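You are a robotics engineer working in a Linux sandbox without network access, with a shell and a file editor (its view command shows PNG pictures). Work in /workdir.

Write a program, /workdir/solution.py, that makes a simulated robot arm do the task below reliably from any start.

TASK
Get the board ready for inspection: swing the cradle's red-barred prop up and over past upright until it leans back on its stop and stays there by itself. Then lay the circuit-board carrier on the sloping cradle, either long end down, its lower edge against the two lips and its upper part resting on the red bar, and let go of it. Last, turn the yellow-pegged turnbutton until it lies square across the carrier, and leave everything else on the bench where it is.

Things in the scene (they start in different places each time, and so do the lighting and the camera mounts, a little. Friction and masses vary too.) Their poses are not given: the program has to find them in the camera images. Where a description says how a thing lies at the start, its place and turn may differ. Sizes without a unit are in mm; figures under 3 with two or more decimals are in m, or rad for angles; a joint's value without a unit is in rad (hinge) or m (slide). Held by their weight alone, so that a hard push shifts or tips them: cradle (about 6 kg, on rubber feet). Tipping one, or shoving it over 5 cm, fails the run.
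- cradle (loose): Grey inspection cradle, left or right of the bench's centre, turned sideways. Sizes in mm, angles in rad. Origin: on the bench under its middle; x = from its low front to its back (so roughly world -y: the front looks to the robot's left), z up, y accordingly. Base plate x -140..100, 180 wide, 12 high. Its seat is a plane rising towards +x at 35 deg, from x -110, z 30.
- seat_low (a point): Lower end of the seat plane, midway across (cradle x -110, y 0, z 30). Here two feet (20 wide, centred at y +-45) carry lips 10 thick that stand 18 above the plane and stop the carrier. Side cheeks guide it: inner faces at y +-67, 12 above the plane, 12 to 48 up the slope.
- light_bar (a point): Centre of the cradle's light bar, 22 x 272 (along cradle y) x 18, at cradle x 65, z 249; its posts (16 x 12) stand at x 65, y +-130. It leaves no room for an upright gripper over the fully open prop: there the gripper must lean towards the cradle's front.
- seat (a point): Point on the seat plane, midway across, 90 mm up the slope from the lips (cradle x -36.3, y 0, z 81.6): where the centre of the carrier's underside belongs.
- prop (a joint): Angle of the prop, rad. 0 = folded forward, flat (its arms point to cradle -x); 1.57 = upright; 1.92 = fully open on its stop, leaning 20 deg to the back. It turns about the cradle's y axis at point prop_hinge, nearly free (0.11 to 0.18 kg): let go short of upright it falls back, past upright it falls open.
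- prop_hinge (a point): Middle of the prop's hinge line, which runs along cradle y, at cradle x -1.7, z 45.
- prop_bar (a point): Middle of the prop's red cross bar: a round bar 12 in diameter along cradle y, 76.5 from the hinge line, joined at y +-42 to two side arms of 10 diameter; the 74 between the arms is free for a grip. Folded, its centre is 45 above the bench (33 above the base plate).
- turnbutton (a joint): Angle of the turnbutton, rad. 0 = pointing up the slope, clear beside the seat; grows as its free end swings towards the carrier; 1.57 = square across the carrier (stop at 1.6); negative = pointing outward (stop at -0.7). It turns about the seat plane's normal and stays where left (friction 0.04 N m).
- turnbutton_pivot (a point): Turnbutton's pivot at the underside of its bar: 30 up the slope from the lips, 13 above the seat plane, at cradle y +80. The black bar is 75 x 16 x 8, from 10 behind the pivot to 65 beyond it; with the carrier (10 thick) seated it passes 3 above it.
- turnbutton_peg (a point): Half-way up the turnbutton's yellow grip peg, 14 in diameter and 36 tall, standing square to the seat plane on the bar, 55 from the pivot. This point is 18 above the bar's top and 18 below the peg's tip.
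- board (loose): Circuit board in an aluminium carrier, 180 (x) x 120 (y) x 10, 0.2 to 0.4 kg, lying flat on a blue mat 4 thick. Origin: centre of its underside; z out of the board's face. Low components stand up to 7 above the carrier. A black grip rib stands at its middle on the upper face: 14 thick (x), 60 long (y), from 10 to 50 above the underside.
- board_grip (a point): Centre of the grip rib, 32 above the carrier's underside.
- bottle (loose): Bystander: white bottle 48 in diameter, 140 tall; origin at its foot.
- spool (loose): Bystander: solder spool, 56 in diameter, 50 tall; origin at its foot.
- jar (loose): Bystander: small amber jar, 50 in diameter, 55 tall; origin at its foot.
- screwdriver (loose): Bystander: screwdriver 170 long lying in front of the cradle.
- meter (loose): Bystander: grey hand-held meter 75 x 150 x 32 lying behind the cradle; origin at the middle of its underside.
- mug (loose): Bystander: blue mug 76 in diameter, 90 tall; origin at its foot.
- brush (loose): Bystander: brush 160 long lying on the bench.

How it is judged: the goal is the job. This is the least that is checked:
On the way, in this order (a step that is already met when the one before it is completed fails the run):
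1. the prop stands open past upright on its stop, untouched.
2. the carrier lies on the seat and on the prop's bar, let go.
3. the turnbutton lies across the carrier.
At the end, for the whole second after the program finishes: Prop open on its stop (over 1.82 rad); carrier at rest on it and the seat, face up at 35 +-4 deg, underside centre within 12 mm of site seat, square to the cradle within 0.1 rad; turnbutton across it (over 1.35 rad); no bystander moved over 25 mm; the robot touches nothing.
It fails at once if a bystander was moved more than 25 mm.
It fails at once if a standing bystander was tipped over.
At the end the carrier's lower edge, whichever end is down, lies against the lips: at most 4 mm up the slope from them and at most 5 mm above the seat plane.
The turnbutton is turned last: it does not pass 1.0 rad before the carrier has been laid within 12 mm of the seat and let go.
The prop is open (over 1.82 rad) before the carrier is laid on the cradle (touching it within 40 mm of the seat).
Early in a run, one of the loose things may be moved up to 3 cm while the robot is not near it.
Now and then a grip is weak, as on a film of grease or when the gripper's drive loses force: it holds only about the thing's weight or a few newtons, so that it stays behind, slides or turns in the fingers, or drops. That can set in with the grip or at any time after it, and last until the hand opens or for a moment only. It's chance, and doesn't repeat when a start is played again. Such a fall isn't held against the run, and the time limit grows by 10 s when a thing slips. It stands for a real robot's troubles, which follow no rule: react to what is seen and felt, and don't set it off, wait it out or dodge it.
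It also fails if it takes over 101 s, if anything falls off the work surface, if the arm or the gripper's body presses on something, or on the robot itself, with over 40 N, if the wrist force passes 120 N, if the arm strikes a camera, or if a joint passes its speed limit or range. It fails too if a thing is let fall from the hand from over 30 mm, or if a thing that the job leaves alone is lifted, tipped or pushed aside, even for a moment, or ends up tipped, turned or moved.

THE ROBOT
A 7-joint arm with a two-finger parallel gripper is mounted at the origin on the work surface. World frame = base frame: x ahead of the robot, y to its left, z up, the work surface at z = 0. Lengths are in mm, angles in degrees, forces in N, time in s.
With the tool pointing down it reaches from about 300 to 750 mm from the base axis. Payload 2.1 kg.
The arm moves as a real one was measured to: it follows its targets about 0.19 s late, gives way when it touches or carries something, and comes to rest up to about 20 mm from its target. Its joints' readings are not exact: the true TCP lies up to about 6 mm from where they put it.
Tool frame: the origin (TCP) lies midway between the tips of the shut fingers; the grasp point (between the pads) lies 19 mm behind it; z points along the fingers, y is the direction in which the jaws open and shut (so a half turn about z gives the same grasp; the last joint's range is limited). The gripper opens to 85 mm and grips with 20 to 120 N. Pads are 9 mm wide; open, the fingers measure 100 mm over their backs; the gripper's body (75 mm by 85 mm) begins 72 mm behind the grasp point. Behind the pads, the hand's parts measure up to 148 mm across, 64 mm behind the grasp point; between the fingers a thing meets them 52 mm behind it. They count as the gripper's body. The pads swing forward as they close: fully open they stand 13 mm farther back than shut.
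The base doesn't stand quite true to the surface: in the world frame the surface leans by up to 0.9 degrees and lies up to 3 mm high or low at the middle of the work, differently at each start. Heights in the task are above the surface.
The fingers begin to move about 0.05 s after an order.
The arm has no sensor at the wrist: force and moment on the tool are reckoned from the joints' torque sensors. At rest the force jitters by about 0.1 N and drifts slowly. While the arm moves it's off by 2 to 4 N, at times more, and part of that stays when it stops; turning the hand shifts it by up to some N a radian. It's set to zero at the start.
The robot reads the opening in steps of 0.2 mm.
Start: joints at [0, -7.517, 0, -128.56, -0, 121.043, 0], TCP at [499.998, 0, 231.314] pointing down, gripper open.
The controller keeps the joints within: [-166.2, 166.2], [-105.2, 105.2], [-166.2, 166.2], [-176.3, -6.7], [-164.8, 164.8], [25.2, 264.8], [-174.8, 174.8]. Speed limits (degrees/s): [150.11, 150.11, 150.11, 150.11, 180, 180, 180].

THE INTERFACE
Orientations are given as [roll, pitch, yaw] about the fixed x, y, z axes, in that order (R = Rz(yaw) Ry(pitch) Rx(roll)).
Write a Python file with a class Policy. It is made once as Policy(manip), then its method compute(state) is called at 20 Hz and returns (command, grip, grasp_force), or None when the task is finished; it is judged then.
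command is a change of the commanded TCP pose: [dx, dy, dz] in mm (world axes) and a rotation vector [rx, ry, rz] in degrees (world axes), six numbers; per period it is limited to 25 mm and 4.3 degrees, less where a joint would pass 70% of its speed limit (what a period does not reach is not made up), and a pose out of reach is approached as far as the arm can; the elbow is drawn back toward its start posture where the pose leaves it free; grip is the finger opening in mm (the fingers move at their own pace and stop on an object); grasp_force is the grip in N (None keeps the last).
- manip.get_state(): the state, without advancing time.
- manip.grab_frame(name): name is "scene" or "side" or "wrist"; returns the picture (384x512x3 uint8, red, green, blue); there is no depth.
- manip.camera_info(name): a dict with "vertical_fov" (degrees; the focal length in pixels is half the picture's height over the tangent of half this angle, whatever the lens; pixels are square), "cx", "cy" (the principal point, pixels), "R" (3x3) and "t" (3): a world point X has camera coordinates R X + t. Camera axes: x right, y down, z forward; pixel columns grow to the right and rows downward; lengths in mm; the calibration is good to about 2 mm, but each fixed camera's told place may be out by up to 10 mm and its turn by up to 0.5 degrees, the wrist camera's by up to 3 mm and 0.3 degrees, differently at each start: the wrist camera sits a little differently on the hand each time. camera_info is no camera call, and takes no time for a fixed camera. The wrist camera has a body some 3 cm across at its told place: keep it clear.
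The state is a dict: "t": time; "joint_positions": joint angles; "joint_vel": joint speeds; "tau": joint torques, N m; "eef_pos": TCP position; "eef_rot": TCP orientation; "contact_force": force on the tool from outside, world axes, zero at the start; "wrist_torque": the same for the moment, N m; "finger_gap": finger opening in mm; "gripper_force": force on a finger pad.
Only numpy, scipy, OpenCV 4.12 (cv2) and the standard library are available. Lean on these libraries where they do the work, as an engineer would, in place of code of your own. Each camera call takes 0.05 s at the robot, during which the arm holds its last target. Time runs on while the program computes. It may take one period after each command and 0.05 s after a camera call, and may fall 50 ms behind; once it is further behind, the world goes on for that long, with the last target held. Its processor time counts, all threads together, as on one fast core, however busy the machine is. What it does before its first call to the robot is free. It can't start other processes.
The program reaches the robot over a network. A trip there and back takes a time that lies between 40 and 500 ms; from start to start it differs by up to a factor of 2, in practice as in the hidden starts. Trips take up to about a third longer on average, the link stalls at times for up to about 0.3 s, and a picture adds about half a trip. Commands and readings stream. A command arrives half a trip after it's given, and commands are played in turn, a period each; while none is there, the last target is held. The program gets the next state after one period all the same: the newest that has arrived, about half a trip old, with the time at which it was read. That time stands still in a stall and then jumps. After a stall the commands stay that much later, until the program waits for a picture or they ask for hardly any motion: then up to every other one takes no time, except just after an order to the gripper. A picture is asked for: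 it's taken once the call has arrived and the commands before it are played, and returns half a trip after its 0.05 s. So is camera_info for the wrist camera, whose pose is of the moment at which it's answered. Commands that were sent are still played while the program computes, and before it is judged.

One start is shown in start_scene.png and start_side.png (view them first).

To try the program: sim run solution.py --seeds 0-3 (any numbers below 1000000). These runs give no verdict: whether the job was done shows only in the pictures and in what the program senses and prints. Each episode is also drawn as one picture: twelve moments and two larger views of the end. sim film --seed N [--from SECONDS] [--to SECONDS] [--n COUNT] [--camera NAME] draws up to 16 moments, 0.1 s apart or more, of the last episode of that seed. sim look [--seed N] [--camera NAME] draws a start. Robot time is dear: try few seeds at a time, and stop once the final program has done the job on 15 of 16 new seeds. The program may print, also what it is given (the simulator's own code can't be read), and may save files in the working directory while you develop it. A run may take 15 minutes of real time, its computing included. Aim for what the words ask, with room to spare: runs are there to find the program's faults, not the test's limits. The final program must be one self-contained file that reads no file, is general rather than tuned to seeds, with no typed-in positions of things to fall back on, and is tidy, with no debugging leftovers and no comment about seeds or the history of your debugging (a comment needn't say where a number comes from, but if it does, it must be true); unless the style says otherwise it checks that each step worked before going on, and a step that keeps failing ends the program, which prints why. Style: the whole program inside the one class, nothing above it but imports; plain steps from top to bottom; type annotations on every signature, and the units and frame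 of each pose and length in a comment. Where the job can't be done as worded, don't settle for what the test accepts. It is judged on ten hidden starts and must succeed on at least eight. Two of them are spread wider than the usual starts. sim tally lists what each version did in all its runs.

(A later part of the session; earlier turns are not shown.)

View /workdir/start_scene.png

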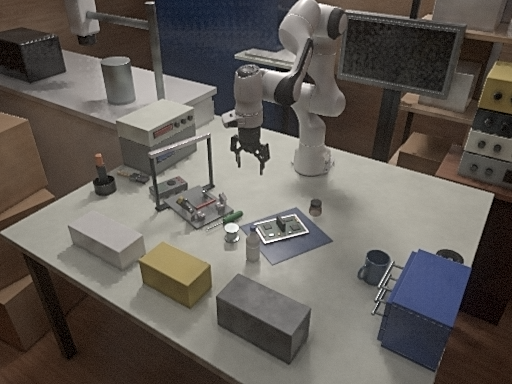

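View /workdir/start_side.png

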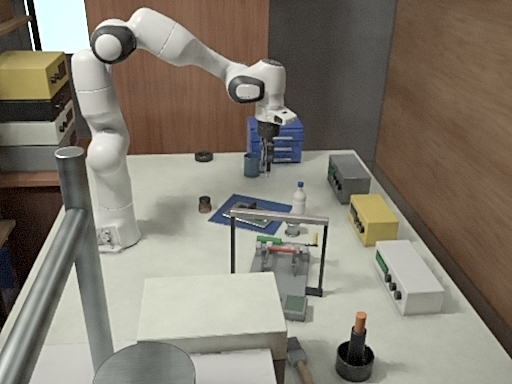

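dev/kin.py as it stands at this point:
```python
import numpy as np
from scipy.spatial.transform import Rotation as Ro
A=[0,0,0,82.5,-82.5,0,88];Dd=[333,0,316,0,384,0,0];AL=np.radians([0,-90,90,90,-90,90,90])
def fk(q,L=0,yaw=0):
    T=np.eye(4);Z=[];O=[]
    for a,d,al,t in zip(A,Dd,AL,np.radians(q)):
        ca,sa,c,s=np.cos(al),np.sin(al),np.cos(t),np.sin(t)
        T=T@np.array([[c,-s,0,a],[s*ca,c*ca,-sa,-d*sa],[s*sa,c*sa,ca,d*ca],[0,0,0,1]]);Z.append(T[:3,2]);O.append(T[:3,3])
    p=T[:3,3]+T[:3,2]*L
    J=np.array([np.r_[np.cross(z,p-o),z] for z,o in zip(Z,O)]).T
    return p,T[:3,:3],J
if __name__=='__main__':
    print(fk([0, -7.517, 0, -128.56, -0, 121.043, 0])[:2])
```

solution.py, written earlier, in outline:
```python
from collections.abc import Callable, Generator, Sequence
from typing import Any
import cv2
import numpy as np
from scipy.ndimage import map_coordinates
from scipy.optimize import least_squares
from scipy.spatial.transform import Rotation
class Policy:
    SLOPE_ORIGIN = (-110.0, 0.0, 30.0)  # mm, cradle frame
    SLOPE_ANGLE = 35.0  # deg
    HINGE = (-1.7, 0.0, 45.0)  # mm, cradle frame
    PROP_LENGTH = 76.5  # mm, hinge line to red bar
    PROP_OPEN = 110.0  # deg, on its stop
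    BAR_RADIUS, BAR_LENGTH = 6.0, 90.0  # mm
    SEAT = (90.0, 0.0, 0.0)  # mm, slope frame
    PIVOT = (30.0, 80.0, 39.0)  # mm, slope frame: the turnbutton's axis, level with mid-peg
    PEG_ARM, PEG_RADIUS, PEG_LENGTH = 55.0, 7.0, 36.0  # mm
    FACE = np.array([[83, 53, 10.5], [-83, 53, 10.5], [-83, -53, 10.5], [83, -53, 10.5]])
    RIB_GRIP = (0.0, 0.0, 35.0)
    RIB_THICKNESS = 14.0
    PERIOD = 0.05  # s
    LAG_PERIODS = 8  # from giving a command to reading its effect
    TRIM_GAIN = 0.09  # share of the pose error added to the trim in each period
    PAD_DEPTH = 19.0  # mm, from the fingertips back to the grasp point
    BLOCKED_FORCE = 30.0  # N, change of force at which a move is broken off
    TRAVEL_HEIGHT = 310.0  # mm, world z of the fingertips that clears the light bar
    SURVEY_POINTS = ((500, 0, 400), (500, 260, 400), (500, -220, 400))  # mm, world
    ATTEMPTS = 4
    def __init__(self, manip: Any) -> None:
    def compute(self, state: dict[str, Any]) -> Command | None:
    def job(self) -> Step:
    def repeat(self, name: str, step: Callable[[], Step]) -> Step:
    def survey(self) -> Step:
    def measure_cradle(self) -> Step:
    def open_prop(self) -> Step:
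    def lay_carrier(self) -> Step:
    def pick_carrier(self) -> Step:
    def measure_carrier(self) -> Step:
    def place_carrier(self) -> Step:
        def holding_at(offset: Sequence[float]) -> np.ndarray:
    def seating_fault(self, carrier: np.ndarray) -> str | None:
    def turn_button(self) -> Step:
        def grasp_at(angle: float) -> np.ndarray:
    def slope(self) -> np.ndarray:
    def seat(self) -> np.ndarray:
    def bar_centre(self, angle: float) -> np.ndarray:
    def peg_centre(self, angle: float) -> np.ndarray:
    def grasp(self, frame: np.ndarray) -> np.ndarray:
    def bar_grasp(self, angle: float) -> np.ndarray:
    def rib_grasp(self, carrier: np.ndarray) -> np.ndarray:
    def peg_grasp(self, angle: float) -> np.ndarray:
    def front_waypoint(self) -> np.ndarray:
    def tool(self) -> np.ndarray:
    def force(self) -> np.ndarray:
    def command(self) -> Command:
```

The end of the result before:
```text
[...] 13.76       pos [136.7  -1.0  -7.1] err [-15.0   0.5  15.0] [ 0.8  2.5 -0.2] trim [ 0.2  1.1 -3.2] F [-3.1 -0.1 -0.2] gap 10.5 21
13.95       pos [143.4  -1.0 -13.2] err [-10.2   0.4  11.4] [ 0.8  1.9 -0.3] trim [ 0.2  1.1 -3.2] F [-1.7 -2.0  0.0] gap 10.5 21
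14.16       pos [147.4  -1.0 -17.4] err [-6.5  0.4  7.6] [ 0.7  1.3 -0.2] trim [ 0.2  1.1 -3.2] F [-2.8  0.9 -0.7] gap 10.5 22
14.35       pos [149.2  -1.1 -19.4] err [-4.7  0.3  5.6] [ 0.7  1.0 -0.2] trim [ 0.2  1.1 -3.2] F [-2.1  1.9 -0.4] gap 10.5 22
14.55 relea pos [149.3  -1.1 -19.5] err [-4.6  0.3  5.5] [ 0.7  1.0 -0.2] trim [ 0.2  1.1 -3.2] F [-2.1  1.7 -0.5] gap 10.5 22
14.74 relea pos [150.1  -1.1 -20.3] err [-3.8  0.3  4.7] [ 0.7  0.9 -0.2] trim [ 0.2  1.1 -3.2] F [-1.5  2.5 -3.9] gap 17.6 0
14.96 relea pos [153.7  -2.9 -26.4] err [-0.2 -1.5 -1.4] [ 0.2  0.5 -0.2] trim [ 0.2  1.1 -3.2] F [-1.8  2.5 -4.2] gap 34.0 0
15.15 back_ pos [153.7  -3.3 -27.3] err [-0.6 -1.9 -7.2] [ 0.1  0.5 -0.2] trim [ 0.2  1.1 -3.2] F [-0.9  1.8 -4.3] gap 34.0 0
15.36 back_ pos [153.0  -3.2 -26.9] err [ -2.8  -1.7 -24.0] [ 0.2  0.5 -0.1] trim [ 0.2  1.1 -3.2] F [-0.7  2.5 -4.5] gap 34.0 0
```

```bash
cd /workdir; cat > dev/ident.py <<'E'
import pickle,sys,numpy as np,glob
sys.path[:0]=['.','dev']
from kin import *
from solution import Policy as P
from scipy.optimize import least_squares
from scipy.signal import savgol_filter
np.set_printoptions(precision=2,suppress=True,linewidth=190)
runs=[]
for f in ('data/p2_2.pkl','data/p2_3.pkl'):
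    L=pickle.load(open(f,'rb'))[1]
    runs.append(([l[0] for l in L],[P.pose(l[1],Ro.from_rotvec(l[2])) for l in L[1:]+L[-1:]]))
L=pickle.load(open('data/s0.pkl','rb'))[1]
runs.append(([l[0] for l in L],[P.shifted(P,l[1],l[2]) for l in L]))
def build(d):
  S=[]
  for st,sent in runs:
    qd=np.array([s['joint_vel'] for s in st]); t=np.array([s['t'] for s in st]); acc=savgol_filter(qd,7,2,deriv=1,delta=.05,axis=0)
    for k in range(12,len(st)-4):
        if st[k]['finger_gap']<20 or t[k+3]-t[k-6]>.55: continue
        if abs(acc[k]).max()>45 or abs(qd[k]).max()>35 or (abs(qd[k])>.6).sum()<5: continue
        T=P.pose(st[k]['eef_pos'],Ro.from_euler('xyz',st[k]['eef_rot'],degrees=True)); e=P.difference(sent[k-d],T)
        J=fk(st[k]['joint_positions'],298.426)[2]; J[:3]/=1000
        S.append((J,np.r_[e[:3]/1000,np.radians(e[3:])],np.radians(qd[k]),np.radians(acc[k]),T[:3,2]))
  return [np.array(x) for x in zip(*S)]
W=np.r_[[1000]*3,[57.3*3]*3]
for d in (2,3,4):
  J,e,qd,acc,z=build(d); mv=abs(qd)>np.radians(.6)
  def res(x,free):
    kq=np.array([40,30,50,25,35,25,10.])*x[0]; kx=np.r_[[750*x[1]]*3,[15*x[2]]*3]
    K=np.diag(kq)+np.einsum('nai,a,naj->nij',J,kx,J); C=J@np.linalg.inv(K)
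    w=np.c_[np.tile([0,0,x[10]],(len(J),1)),np.cross(z,[0,0,1])*x[11]]
    tau=x[3:10]*np.sign(qd)*mv+np.einsum('nai,na->ni',J,w)+x[13:20]*qd+x[20:27]*acc
    r=(e-np.einsum('nai,ni->na',C,tau)-x[12]*np.einsum('nai,ni->na',J,qd))*W
    for n in np.flatnonzero(~mv.all(1)):
        A=(C[n]*x[3:10])[:,~mv[n]]*W[:,None]; s=np.clip(np.linalg.solve(A.T@A+.3*np.eye(A.shape[1]),A.T@r[n]),-1,1); r[n]-=A@s
    return np.r_[r.ravel(),(x[1]-1)*100]
  x0=np.r_[1,1,1,[1]*7,3,0,.1,[1]*7,[.3]*7]
  s=least_squares(res,x0,args=(0,),loss='soft_l1',max_nfev=25); x=s.x
  print(d,len(J),'K',x[:3],'fric',x[3:10],'w',x[10:12],'T',x[12],'\n  D',x[13:20],'M',x[20:27],'rms',np.sqrt((s.fun[:-1].reshape(-1,6)**2).mean(0)),'med',np.median(abs(s.fun)))
E
python3 dev/ident.py
```

```text
2 278 K [0.47 0.02 0.14] fric [0.2  0.13 0.28 0.22 0.52 0.54 0.15] w [0.13 0.3 ] T 0.060136222096744324 
  D [5.45 3.67 4.74 3.53 1.63 1.12 0.94] M [1.39 0.66 1.24 0.58 0.27 0.39 0.15] rms [4.69 7.76 5.07 1.94 2.07 1.34] med 1.384668130730973
3 278 K [0.44 0.02 0.1 ] fric [0.19 0.14 0.24 0.22 0.44 0.45 0.13] w [0.15 0.28] T 0.03036651511463731 
  D [4.7  3.45 4.67 3.31 1.61 1.21 0.83] M [0.93 0.49 0.81 0.42 0.09 0.25 0.1 ] rms [4.11 6.73 4.56 1.8  1.83 1.09] med 1.2852482547585016
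4 278 K [6.28 0.64 2.14] fric [4.07 2.87 4.96 3.85 6.35 6.32 2.14] w [3.17 3.35] T 0.08382213966343885 
  D [36.73 30.01 30.64 33.42  3.65  3.85  5.53] M [13.77  5.34  9.46  4.38 -0.41  1.41  0.83] rms [3.94 6.28 4.51 1.61 1.54 0.85] med 1.084916278266115
```

```bash
cd /workdir; python3 - <<'E'
s=open('dev/ident.py').read()
s=s.replace("if abs(acc[k]).max()>45 or abs(qd[k]).max()>35 or (abs(qd[k])>.6).sum()<5: continue","if abs(P.difference(sent[k-d],sent[k-d-3])).max()>1.0 or abs(qd[k]).max()>12 or (abs(qd[k])>.6).sum()<3: continue")
s=s.replace("for d in (2,3,4)","for d in (3,4)").replace("-x[12]*np.einsum('nai,ni->na',J,qd)","").replace("max_nfev=25","max_nfev=60")
open('dev/ident2.py','w').write(s)
E
python3 dev/ident2.py; python3 - <<'E'
import pickle,sys,numpy as np
sys.path[:0]=['/workdir','/workdir/dev']
from kin import *
from solution import Policy as P
np.set_printoptions(precision=2,suppress=True,linewidth=190,floatmode='fixed',sign=' ')
L=pickle.load(open('/workdir/data/s0.pkl','rb'))[1]
for k in range(len(L)):
    st=L[k][0]
    if (21.8<st['t']<25.2 or 32<st['t']<37) and k%3==0:
        T=P.pose(st['eef_pos'],Ro.from_euler('xyz',st['eef_rot'],degrees=True)); e=P.difference(P.shifted(P,L[k-5][1],L[k-5][2]),T)
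        J=fk(st['joint_positions'],298.426)[2]; J[:3]/=1000
        kq=np.array([40,30,50,25,35,25,10.]); kx=np.r_[[750]*3,[15]*3]; ev=np.r_[e[:3]/1000,np.radians(e[3:])]
        dq=np.linalg.pinv(J)@ev
        print('%.2f'%st['t'],'dq',np.degrees(dq),'tau',kq*dq+J.T@(kx*ev),'qd',st['joint_vel'].round(1))
E
```

```text
3 155 K [4.86 1.   3.21] fric [4.56 3.38 4.06 3.51 4.73 3.97 1.89] w [6.65 1.9 ] T -3158.222007514002 
  D [39.74 50.42 62.24 20.33 59.73  2.04  7.25] M [11.42  9.18  6.74  3.32  7.98  1.15  0.34] rms [2.29 1.41 1.8  0.73 1.15 0.66] med 0.5205605981019037
4 136 K [5.03 1.   3.69] fric [ 3.19  3.39  1.96  3.16  5.49  4.26 -1.12] w [6.86 1.51] T 304652.25448877213 
  D [ 51.36  61.08  79.03  30.59  44.56 -16.56   9.66] M [11.34 10.32  6.26  4.22  7.04  0.61 -2.63] rms [2.22 1.23 1.68 0.88 1.44 1.28] med 0.6340061989006851
21.90 dq [ 0.58 -0.67 -0.22 -0.71 -1.50  0.92  1.78] tau [ 0.34 -1.90 -0.28  1.17 -1.04  1.04  0.37] qd [ 1.60  0.00 -1.50  0.00 -0.00  0.10 -0.00]
22.05 dq [ 0.66 -0.49 -0.23 -0.72 -1.68  1.14  1.94] tau [ 0.58 -1.30 -0.11  0.86 -1.14  1.12  0.39] qd [ 2.00 -0.00 -1.60 -0.00 -0.10  0.70 -0.00]
22.15 dq [ 0.73 -0.04 -0.26 -0.78 -1.85  1.63  2.13] tau [ 0.72  0.47 -0.06 -0.29 -1.23  1.09  0.43] qd [ 2.20  0.00 -1.60  0.10 -0.70  1.10  0.00]
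22.36 dq [ 0.74  0.49 -0.31 -0.85 -1.85  2.04  2.31] tau [ 0.59  2.90 -0.28 -2.17 -1.19  0.68  0.51] qd [ 1.70  1.90 -1.20 -0.20 -0.70  2.60  0.10]
22.51 dq [ 0.76  1.02 -0.38 -0.97 -1.94  2.72  2.42] tau [ 0.48  5.03 -0.49 -3.55 -1.25  0.68  0.55] qd [ 0.50  1.70 -0.40 -0.00 -0.40  1.70 -0.00]
22.66 dq [ 0.82  1.61 -0.43 -1.02 -1.99  3.25  2.59] tau [ 0.60  7.48 -0.47 -5.26 -1.23  0.44  0.61] qd [ 1.40  3.20 -1.40 -1.00 -0.50  5.00 -0.00]
22.80 dq [ 0.90  2.00 -0.50 -0.93 -2.07  3.45  2.78] tau [ 0.70  8.76 -0.50 -5.98 -1.24  0.31  0.66] qd [ 1.60  5.50 -1.60 -1.30 -0.80  6.90  0.70]
22.94 dq [ 0.98  2.13 -0.58 -0.80 -2.06  3.44  2.85] tau [ 0.79  8.96 -0.53 -5.92 -1.21  0.31  0.69] qd [ 1.70  6.90 -1.70 -0.80 -1.00  7.40  1.20]
23.11 dq [ 1.04  1.93 -0.66 -0.67 -1.98  3.10  2.82] tau [ 0.82  7.94 -0.60 -5.11 -1.15  0.33  0.69] qd [ 1.70  7.30 -1.60 -0.20 -0.80  7.00  1.30]
23.26 dq [ 1.09  1.75 -0.72 -0.59 -1.91  2.84  2.76] tau [ 0.84  7.05 -0.66 -4.42 -1.10  0.37  0.68] qd [ 1.60  6.90 -1.60  0.00 -0.60  6.40  1.20]
23.40 dq [ 1.11  1.51 -0.76 -0.51 -1.82  2.56  2.68] tau [ 0.85  5.94 -0.70 -3.58 -1.05  0.46  0.66] qd [ 1.50  6.20 -1.50  0.00 -0.30  5.70  1.00]
23.55 dq [ 1.12  1.09 -0.78 -0.44 -1.72  2.11  2.57] tau [ 0.83  4.12 -0.72 -2.31 -1.00  0.62  0.63] qd [ 1.20  5.00 -1.30 -0.00 -0.10  4.60  0.60]
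23.71 dq [ 1.12  0.51 -0.77 -0.40 -1.61  1.56  2.44] tau [ 0.82  1.77 -0.70 -0.75 -0.94  0.82  0.60] qd [ 1.00  3.40 -1.00  0.00 -0.00  3.10  0.20]
23.86 dq [ 1.12  0.14 -0.76 -0.39 -1.54  1.23  2.38] tau [ 0.86  0.28 -0.63  0.22 -0.90  0.96  0.59] qd [ 0.80  1.50 -0.80  0.10  0.00  1.20  0.00]
24.00 dq [ 1.10  0.06 -0.74 -0.39 -1.48  1.16  2.34] tau [ 0.91 -0.09 -0.53  0.48 -0.85  1.01  0.58] qd [ 0.70 -0.10 -0.80  0.00  0.00  0.00 -0.00]
24.06 dq [ 1.07  0.06 -0.71 -0.37 -1.43  1.16  2.28] tau [ 0.90 -0.20 -0.50  0.63 -0.82  1.08  0.57] qd [ 0.80  0.00 -0.80 -0.00 -0.00  0.00 -0.00]
24.31 dq [ 0.99  0.05 -0.65 -0.33 -1.30  1.15  2.14] tau [ 0.90 -0.43 -0.37  0.90 -0.71  1.19  0.54] qd [ 0.70  0.10 -0.60  0.00  0.00  0.10 -0.00]
24.45 dq [ 0.97  0.04 -0.62 -0.32 -1.24  1.11  2.09] tau [ 0.93 -0.44 -0.29  0.89 -0.67  1.16  0.53] qd [ 0.50 -0.00 -0.40 -0.10  0.00  0.30  0.00]
24.61 dq [ 0.93  0.03 -0.58 -0.30 -1.15  1.07  2.00] tau [ 0.99 -0.52 -0.14  0.96 -0.60  1.16  0.51] qd [ 0.40  0.00 -0.60  0.00  0.10  0.20 -0.10]
24.75 dq [ 0.86  0.02 -0.51 -0.26 -1.03  1.04  1.87] tau [ 1.03 -0.72  0.02  1.19 -0.50  1.24  0.49] qd [ 0.50  0.00 -0.40 -0.00  0.00  0.20 -0.10]
24.90 dq [ 0.80  0.01 -0.45 -0.23 -0.90  0.99  1.74] tau [ 1.07 -0.86  0.17  1.34 -0.40  1.27  0.46] qd [ 0.30 -0.00 -0.20  0.00 -0.00  0.20  0.00]
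25.05 dq [ 0.73 -0.01 -0.39 -0.19 -0.78  0.93  1.62] tau [ 1.14 -0.99  0.36  1.47 -0.31  1.29  0.43] qd [ 0.10  0.10 -0.20 -0.00  0.00  0.20  0.00]
32.10 dq [ 0.11 -1.04 -0.07 -0.68 -0.95  0.54  1.11] tau [-0.27 -2.93 -0.56  2.14 -1.42  0.56  0.42] qd [-0.00  0.00 -0.10 -0.10 -0.00 -0.00  0.00]
32.24 dq [ 0.10 -1.04 -0.08 -0.68 -0.95  0.54  1.10] tau [-0.29 -2.92 -0.59  2.13 -1.42  0.55  0.42] qd [-0.00  0.00  0.20 -0.00 -0.20  0.00  0.10]
32.39 dq [ 0.07 -1.04 -0.10 -0.68 -0.94  0.54  1.07] tau [-0.48 -2.89 -0.78  2.07 -1.45  0.48  0.41] qd [-0.30  0.10  0.80  0.10 -0.10  0.00  0.30]
32.55 dq [-0.00 -1.06 -0.18 -0.78 -1.09  0.66  1.02] tau [-1.12 -2.77 -1.46  1.86 -1.75  0.34  0.40] qd [-1.20 -0.10  1.40  0.00 -0.30 -0.00  0.10]
32.70 dq [-0.12 -0.77 -0.28 -0.82 -1.14  0.87  1.02] tau [-1.91 -1.61 -2.21  0.90 -1.78  0.17  0.39] qd [-1.70  0.00  0.90  0.00 -1.30  0.00 -0.00]
32.84 dq [-0.21 -0.13 -0.34 -0.67 -1.08  0.99  1.02] tau [-2.48  0.43 -2.71 -0.52 -1.50  0.03  0.37] qd [-2.20  0.20  0.40 -0.40 -1.10  0.50  0.00]
33.00 dq [-0.23  0.64 -0.35 -0.27 -0.92  0.90  1.02] tau [-2.58  2.25 -2.73 -1.42 -1.12  0.02  0.35] qd [-2.60  2.80  0.00 -0.00 -0.60  0.90  0.10]
33.14 dq [-0.23  1.31 -0.35  0.30 -0.71  0.62  1.00] tau [-2.56  3.28 -2.66 -1.46 -0.88  0.06  0.35] qd [-2.70  5.20  0.00 -0.00 -0.00  1.20  0.00]
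33.30 dq [-0.18  1.81 -0.30  1.07 -0.42  0.18  0.95] tau [-2.06  3.03 -2.17 -0.09 -0.77  0.40  0.38] qd [-2.40  6.70 -0.00 -0.00  0.00  1.00  0.50]
33.45 dq [-0.16  2.28 -0.26  1.92 -0.07 -0.24  0.80] tau [-1.50  2.47 -1.62  1.72 -0.71  0.90  0.39] qd [-1.90  7.80  0.00  1.40  0.00  0.10  0.90]
33.59 dq [-0.16  2.56 -0.23  2.44  0.29 -0.56  0.68] tau [-1.17  2.27 -1.26  2.57 -0.46  1.08  0.41] qd [-1.70  9.20  0.00  4.40 -0.00  0.00  0.60]
33.73 dq [-0.16  2.51 -0.19  2.62  0.62 -0.81  0.59] tau [-0.90  1.92 -0.95  2.86 -0.11  1.00  0.42] qd [-1.50  9.80  0.10  5.80  0.10  0.00  0.60]
33.90 dq [-0.13  1.86 -0.12  2.35  0.90 -0.97  0.47] tau [-0.43  0.60 -0.48  3.13  0.21  0.76  0.43] qd [-1.20  9.00  0.00  6.10 -0.00  0.00  0.70]
34.05 dq [-0.11  1.06 -0.05  1.89  1.09 -1.01  0.37] tau [ 0.02 -0.84 -0.04  3.25  0.47  0.51  0.44] qd [-0.70  6.80  0.00  4.90  0.30 -0.00  0.50]
34.18 dq [-0.07  0.36 -0.03  1.34  0.99 -1.02  0.34] tau [ 0.05 -1.91 -0.12  2.98  0.39  0.06  0.42] qd [-0.20  3.60  0.00  3.10  0.70  0.00  0.00]
34.35 dq [-0.05  0.08 -0.05  1.11  0.89 -1.02  0.33] tau [-0.08 -2.32 -0.32  2.86  0.26 -0.16  0.41] qd [-0.00  0.10  0.00  0.00  0.20  0.00 -0.00]
34.48 dq [-0.06 -0.10 -0.05  0.93  0.88 -0.92  0.35] tau [-0.05 -2.50 -0.29  2.74  0.29 -0.18  0.42] qd [ 0.00  0.00  0.00  0.00  0.10  0.00  0.00]
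34.63 dq [-0.08 -0.66 -0.04  0.39  0.86 -0.62  0.41] tau [ 0.06 -3.13 -0.17  2.45  0.38 -0.20  0.44] qd [ 0.00 -0.00 -0.00 -0.00  0.20 -0.00  0.00]
34.80 dq [-0.10 -1.22 -0.03 -0.15  0.82 -0.32  0.44] tau [ 0.16 -3.78 -0.07  2.18  0.44 -0.22  0.46] qd [ 0.00 -0.00 -0.00  0.00  0.20  0.00  0.30]
34.93 dq [-0.12 -1.78 -0.03 -0.68  0.78 -0.02  0.46] tau [ 0.27 -4.43  0.04  1.91  0.49 -0.25  0.47] qd [-0.00  0.00 -0.00 -0.00  0.20  0.00  0.30]
35.09 dq [-0.13 -2.30 -0.02 -1.22  0.71  0.28  0.49] tau [ 0.32 -4.93  0.09  1.53  0.53 -0.30  0.47] qd [-0.00 -0.60  0.00 -0.00  0.70  0.00  0.00]
35.23 dq [-0.14 -2.72 -0.03 -1.75  0.58  0.58  0.52] tau [ 0.28 -5.09  0.06  0.88  0.54 -0.41  0.46] qd [ 0.00 -1.20  0.00 -0.10  0.80  0.00  0.00]
35.40 dq [-0.15 -2.96 -0.03 -2.15  0.49  0.87  0.55] tau [ 0.27 -4.89  0.11  0.20  0.62 -0.42  0.44] qd [ 0.00 -2.60 -0.00 -1.30 -0.00  0.00 -0.00]
35.55 dq [-0.16 -3.01 -0.02 -2.42  0.42  1.12  0.58] tau [ 0.26 -4.30  0.20 -0.58  0.76 -0.41  0.41] qd [ 0.00 -3.40  0.10 -2.00 -0.00  0.90 -0.00]
35.69 dq [-0.18 -2.74 -0.06 -2.44  0.34  1.20  0.61] tau [-0.09 -3.21 -0.09 -1.46  0.81 -0.55  0.39] qd [-0.00 -3.40  0.10 -2.80 -0.00  2.00 -0.00]
35.84 dq [-0.24 -2.11 -0.13 -2.10  0.25  1.22  0.69] tau [-0.69 -1.78 -0.66 -1.95  0.71 -0.51  0.41] qd [-0.00 -2.00  0.00 -2.70 -0.00  1.70 -0.00]
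35.99 dq [-0.27 -1.80 -0.19 -1.88  0.15  1.23  0.74] tau [-1.07 -1.35 -1.08 -1.82  0.48 -0.43  0.42] qd [-0.60 -0.10 -0.00 -2.10 -0.00  2.30  0.40]
36.15 dq [-0.25 -1.61 -0.21 -1.67  0.04  1.16  0.77] tau [-1.13 -1.36 -1.21 -1.38  0.24 -0.30  0.43] qd [-1.00 -0.00 -0.00 -1.90  0.00  2.20  0.30]
36.28 dq [-0.23 -1.41 -0.23 -1.54 -0.08  1.18  0.83] tau [-1.18 -1.12 -1.28 -1.24  0.09 -0.18  0.43] qd [-1.00  0.00  0.10 -1.60 -0.00  2.10  0.30]
36.43 dq [-0.21 -1.22 -0.24 -1.41 -0.19  1.18  0.88] tau [-1.24 -0.87 -1.36 -1.13 -0.07 -0.08  0.43] qd [-0.80 -0.00 -0.00 -1.50 -0.00  1.90  0.30]
36.60 dq [-0.19 -1.02 -0.26 -1.26 -0.31  1.15  0.92] tau [-1.32 -0.68 -1.48 -0.93 -0.25  0.01  0.43] qd [-0.80  0.00 -0.00 -1.50  0.00  2.00  0.40]
36.74 dq [-0.19 -0.82 -0.29 -1.13 -0.42  1.17  0.96] tau [-1.44 -0.39 -1.64 -0.85 -0.41  0.10  0.43] qd [-0.80  0.00  0.00 -1.50  0.10  1.90  0.30]
36.90 dq [-0.17 -0.62 -0.31 -0.99 -0.54  1.16  1.00] tau [-1.53 -0.18 -1.76 -0.68 -0.59  0.19  0.43] qd [-0.80 -0.00  0.00 -1.60 -0.00  2.00  0.40]
```

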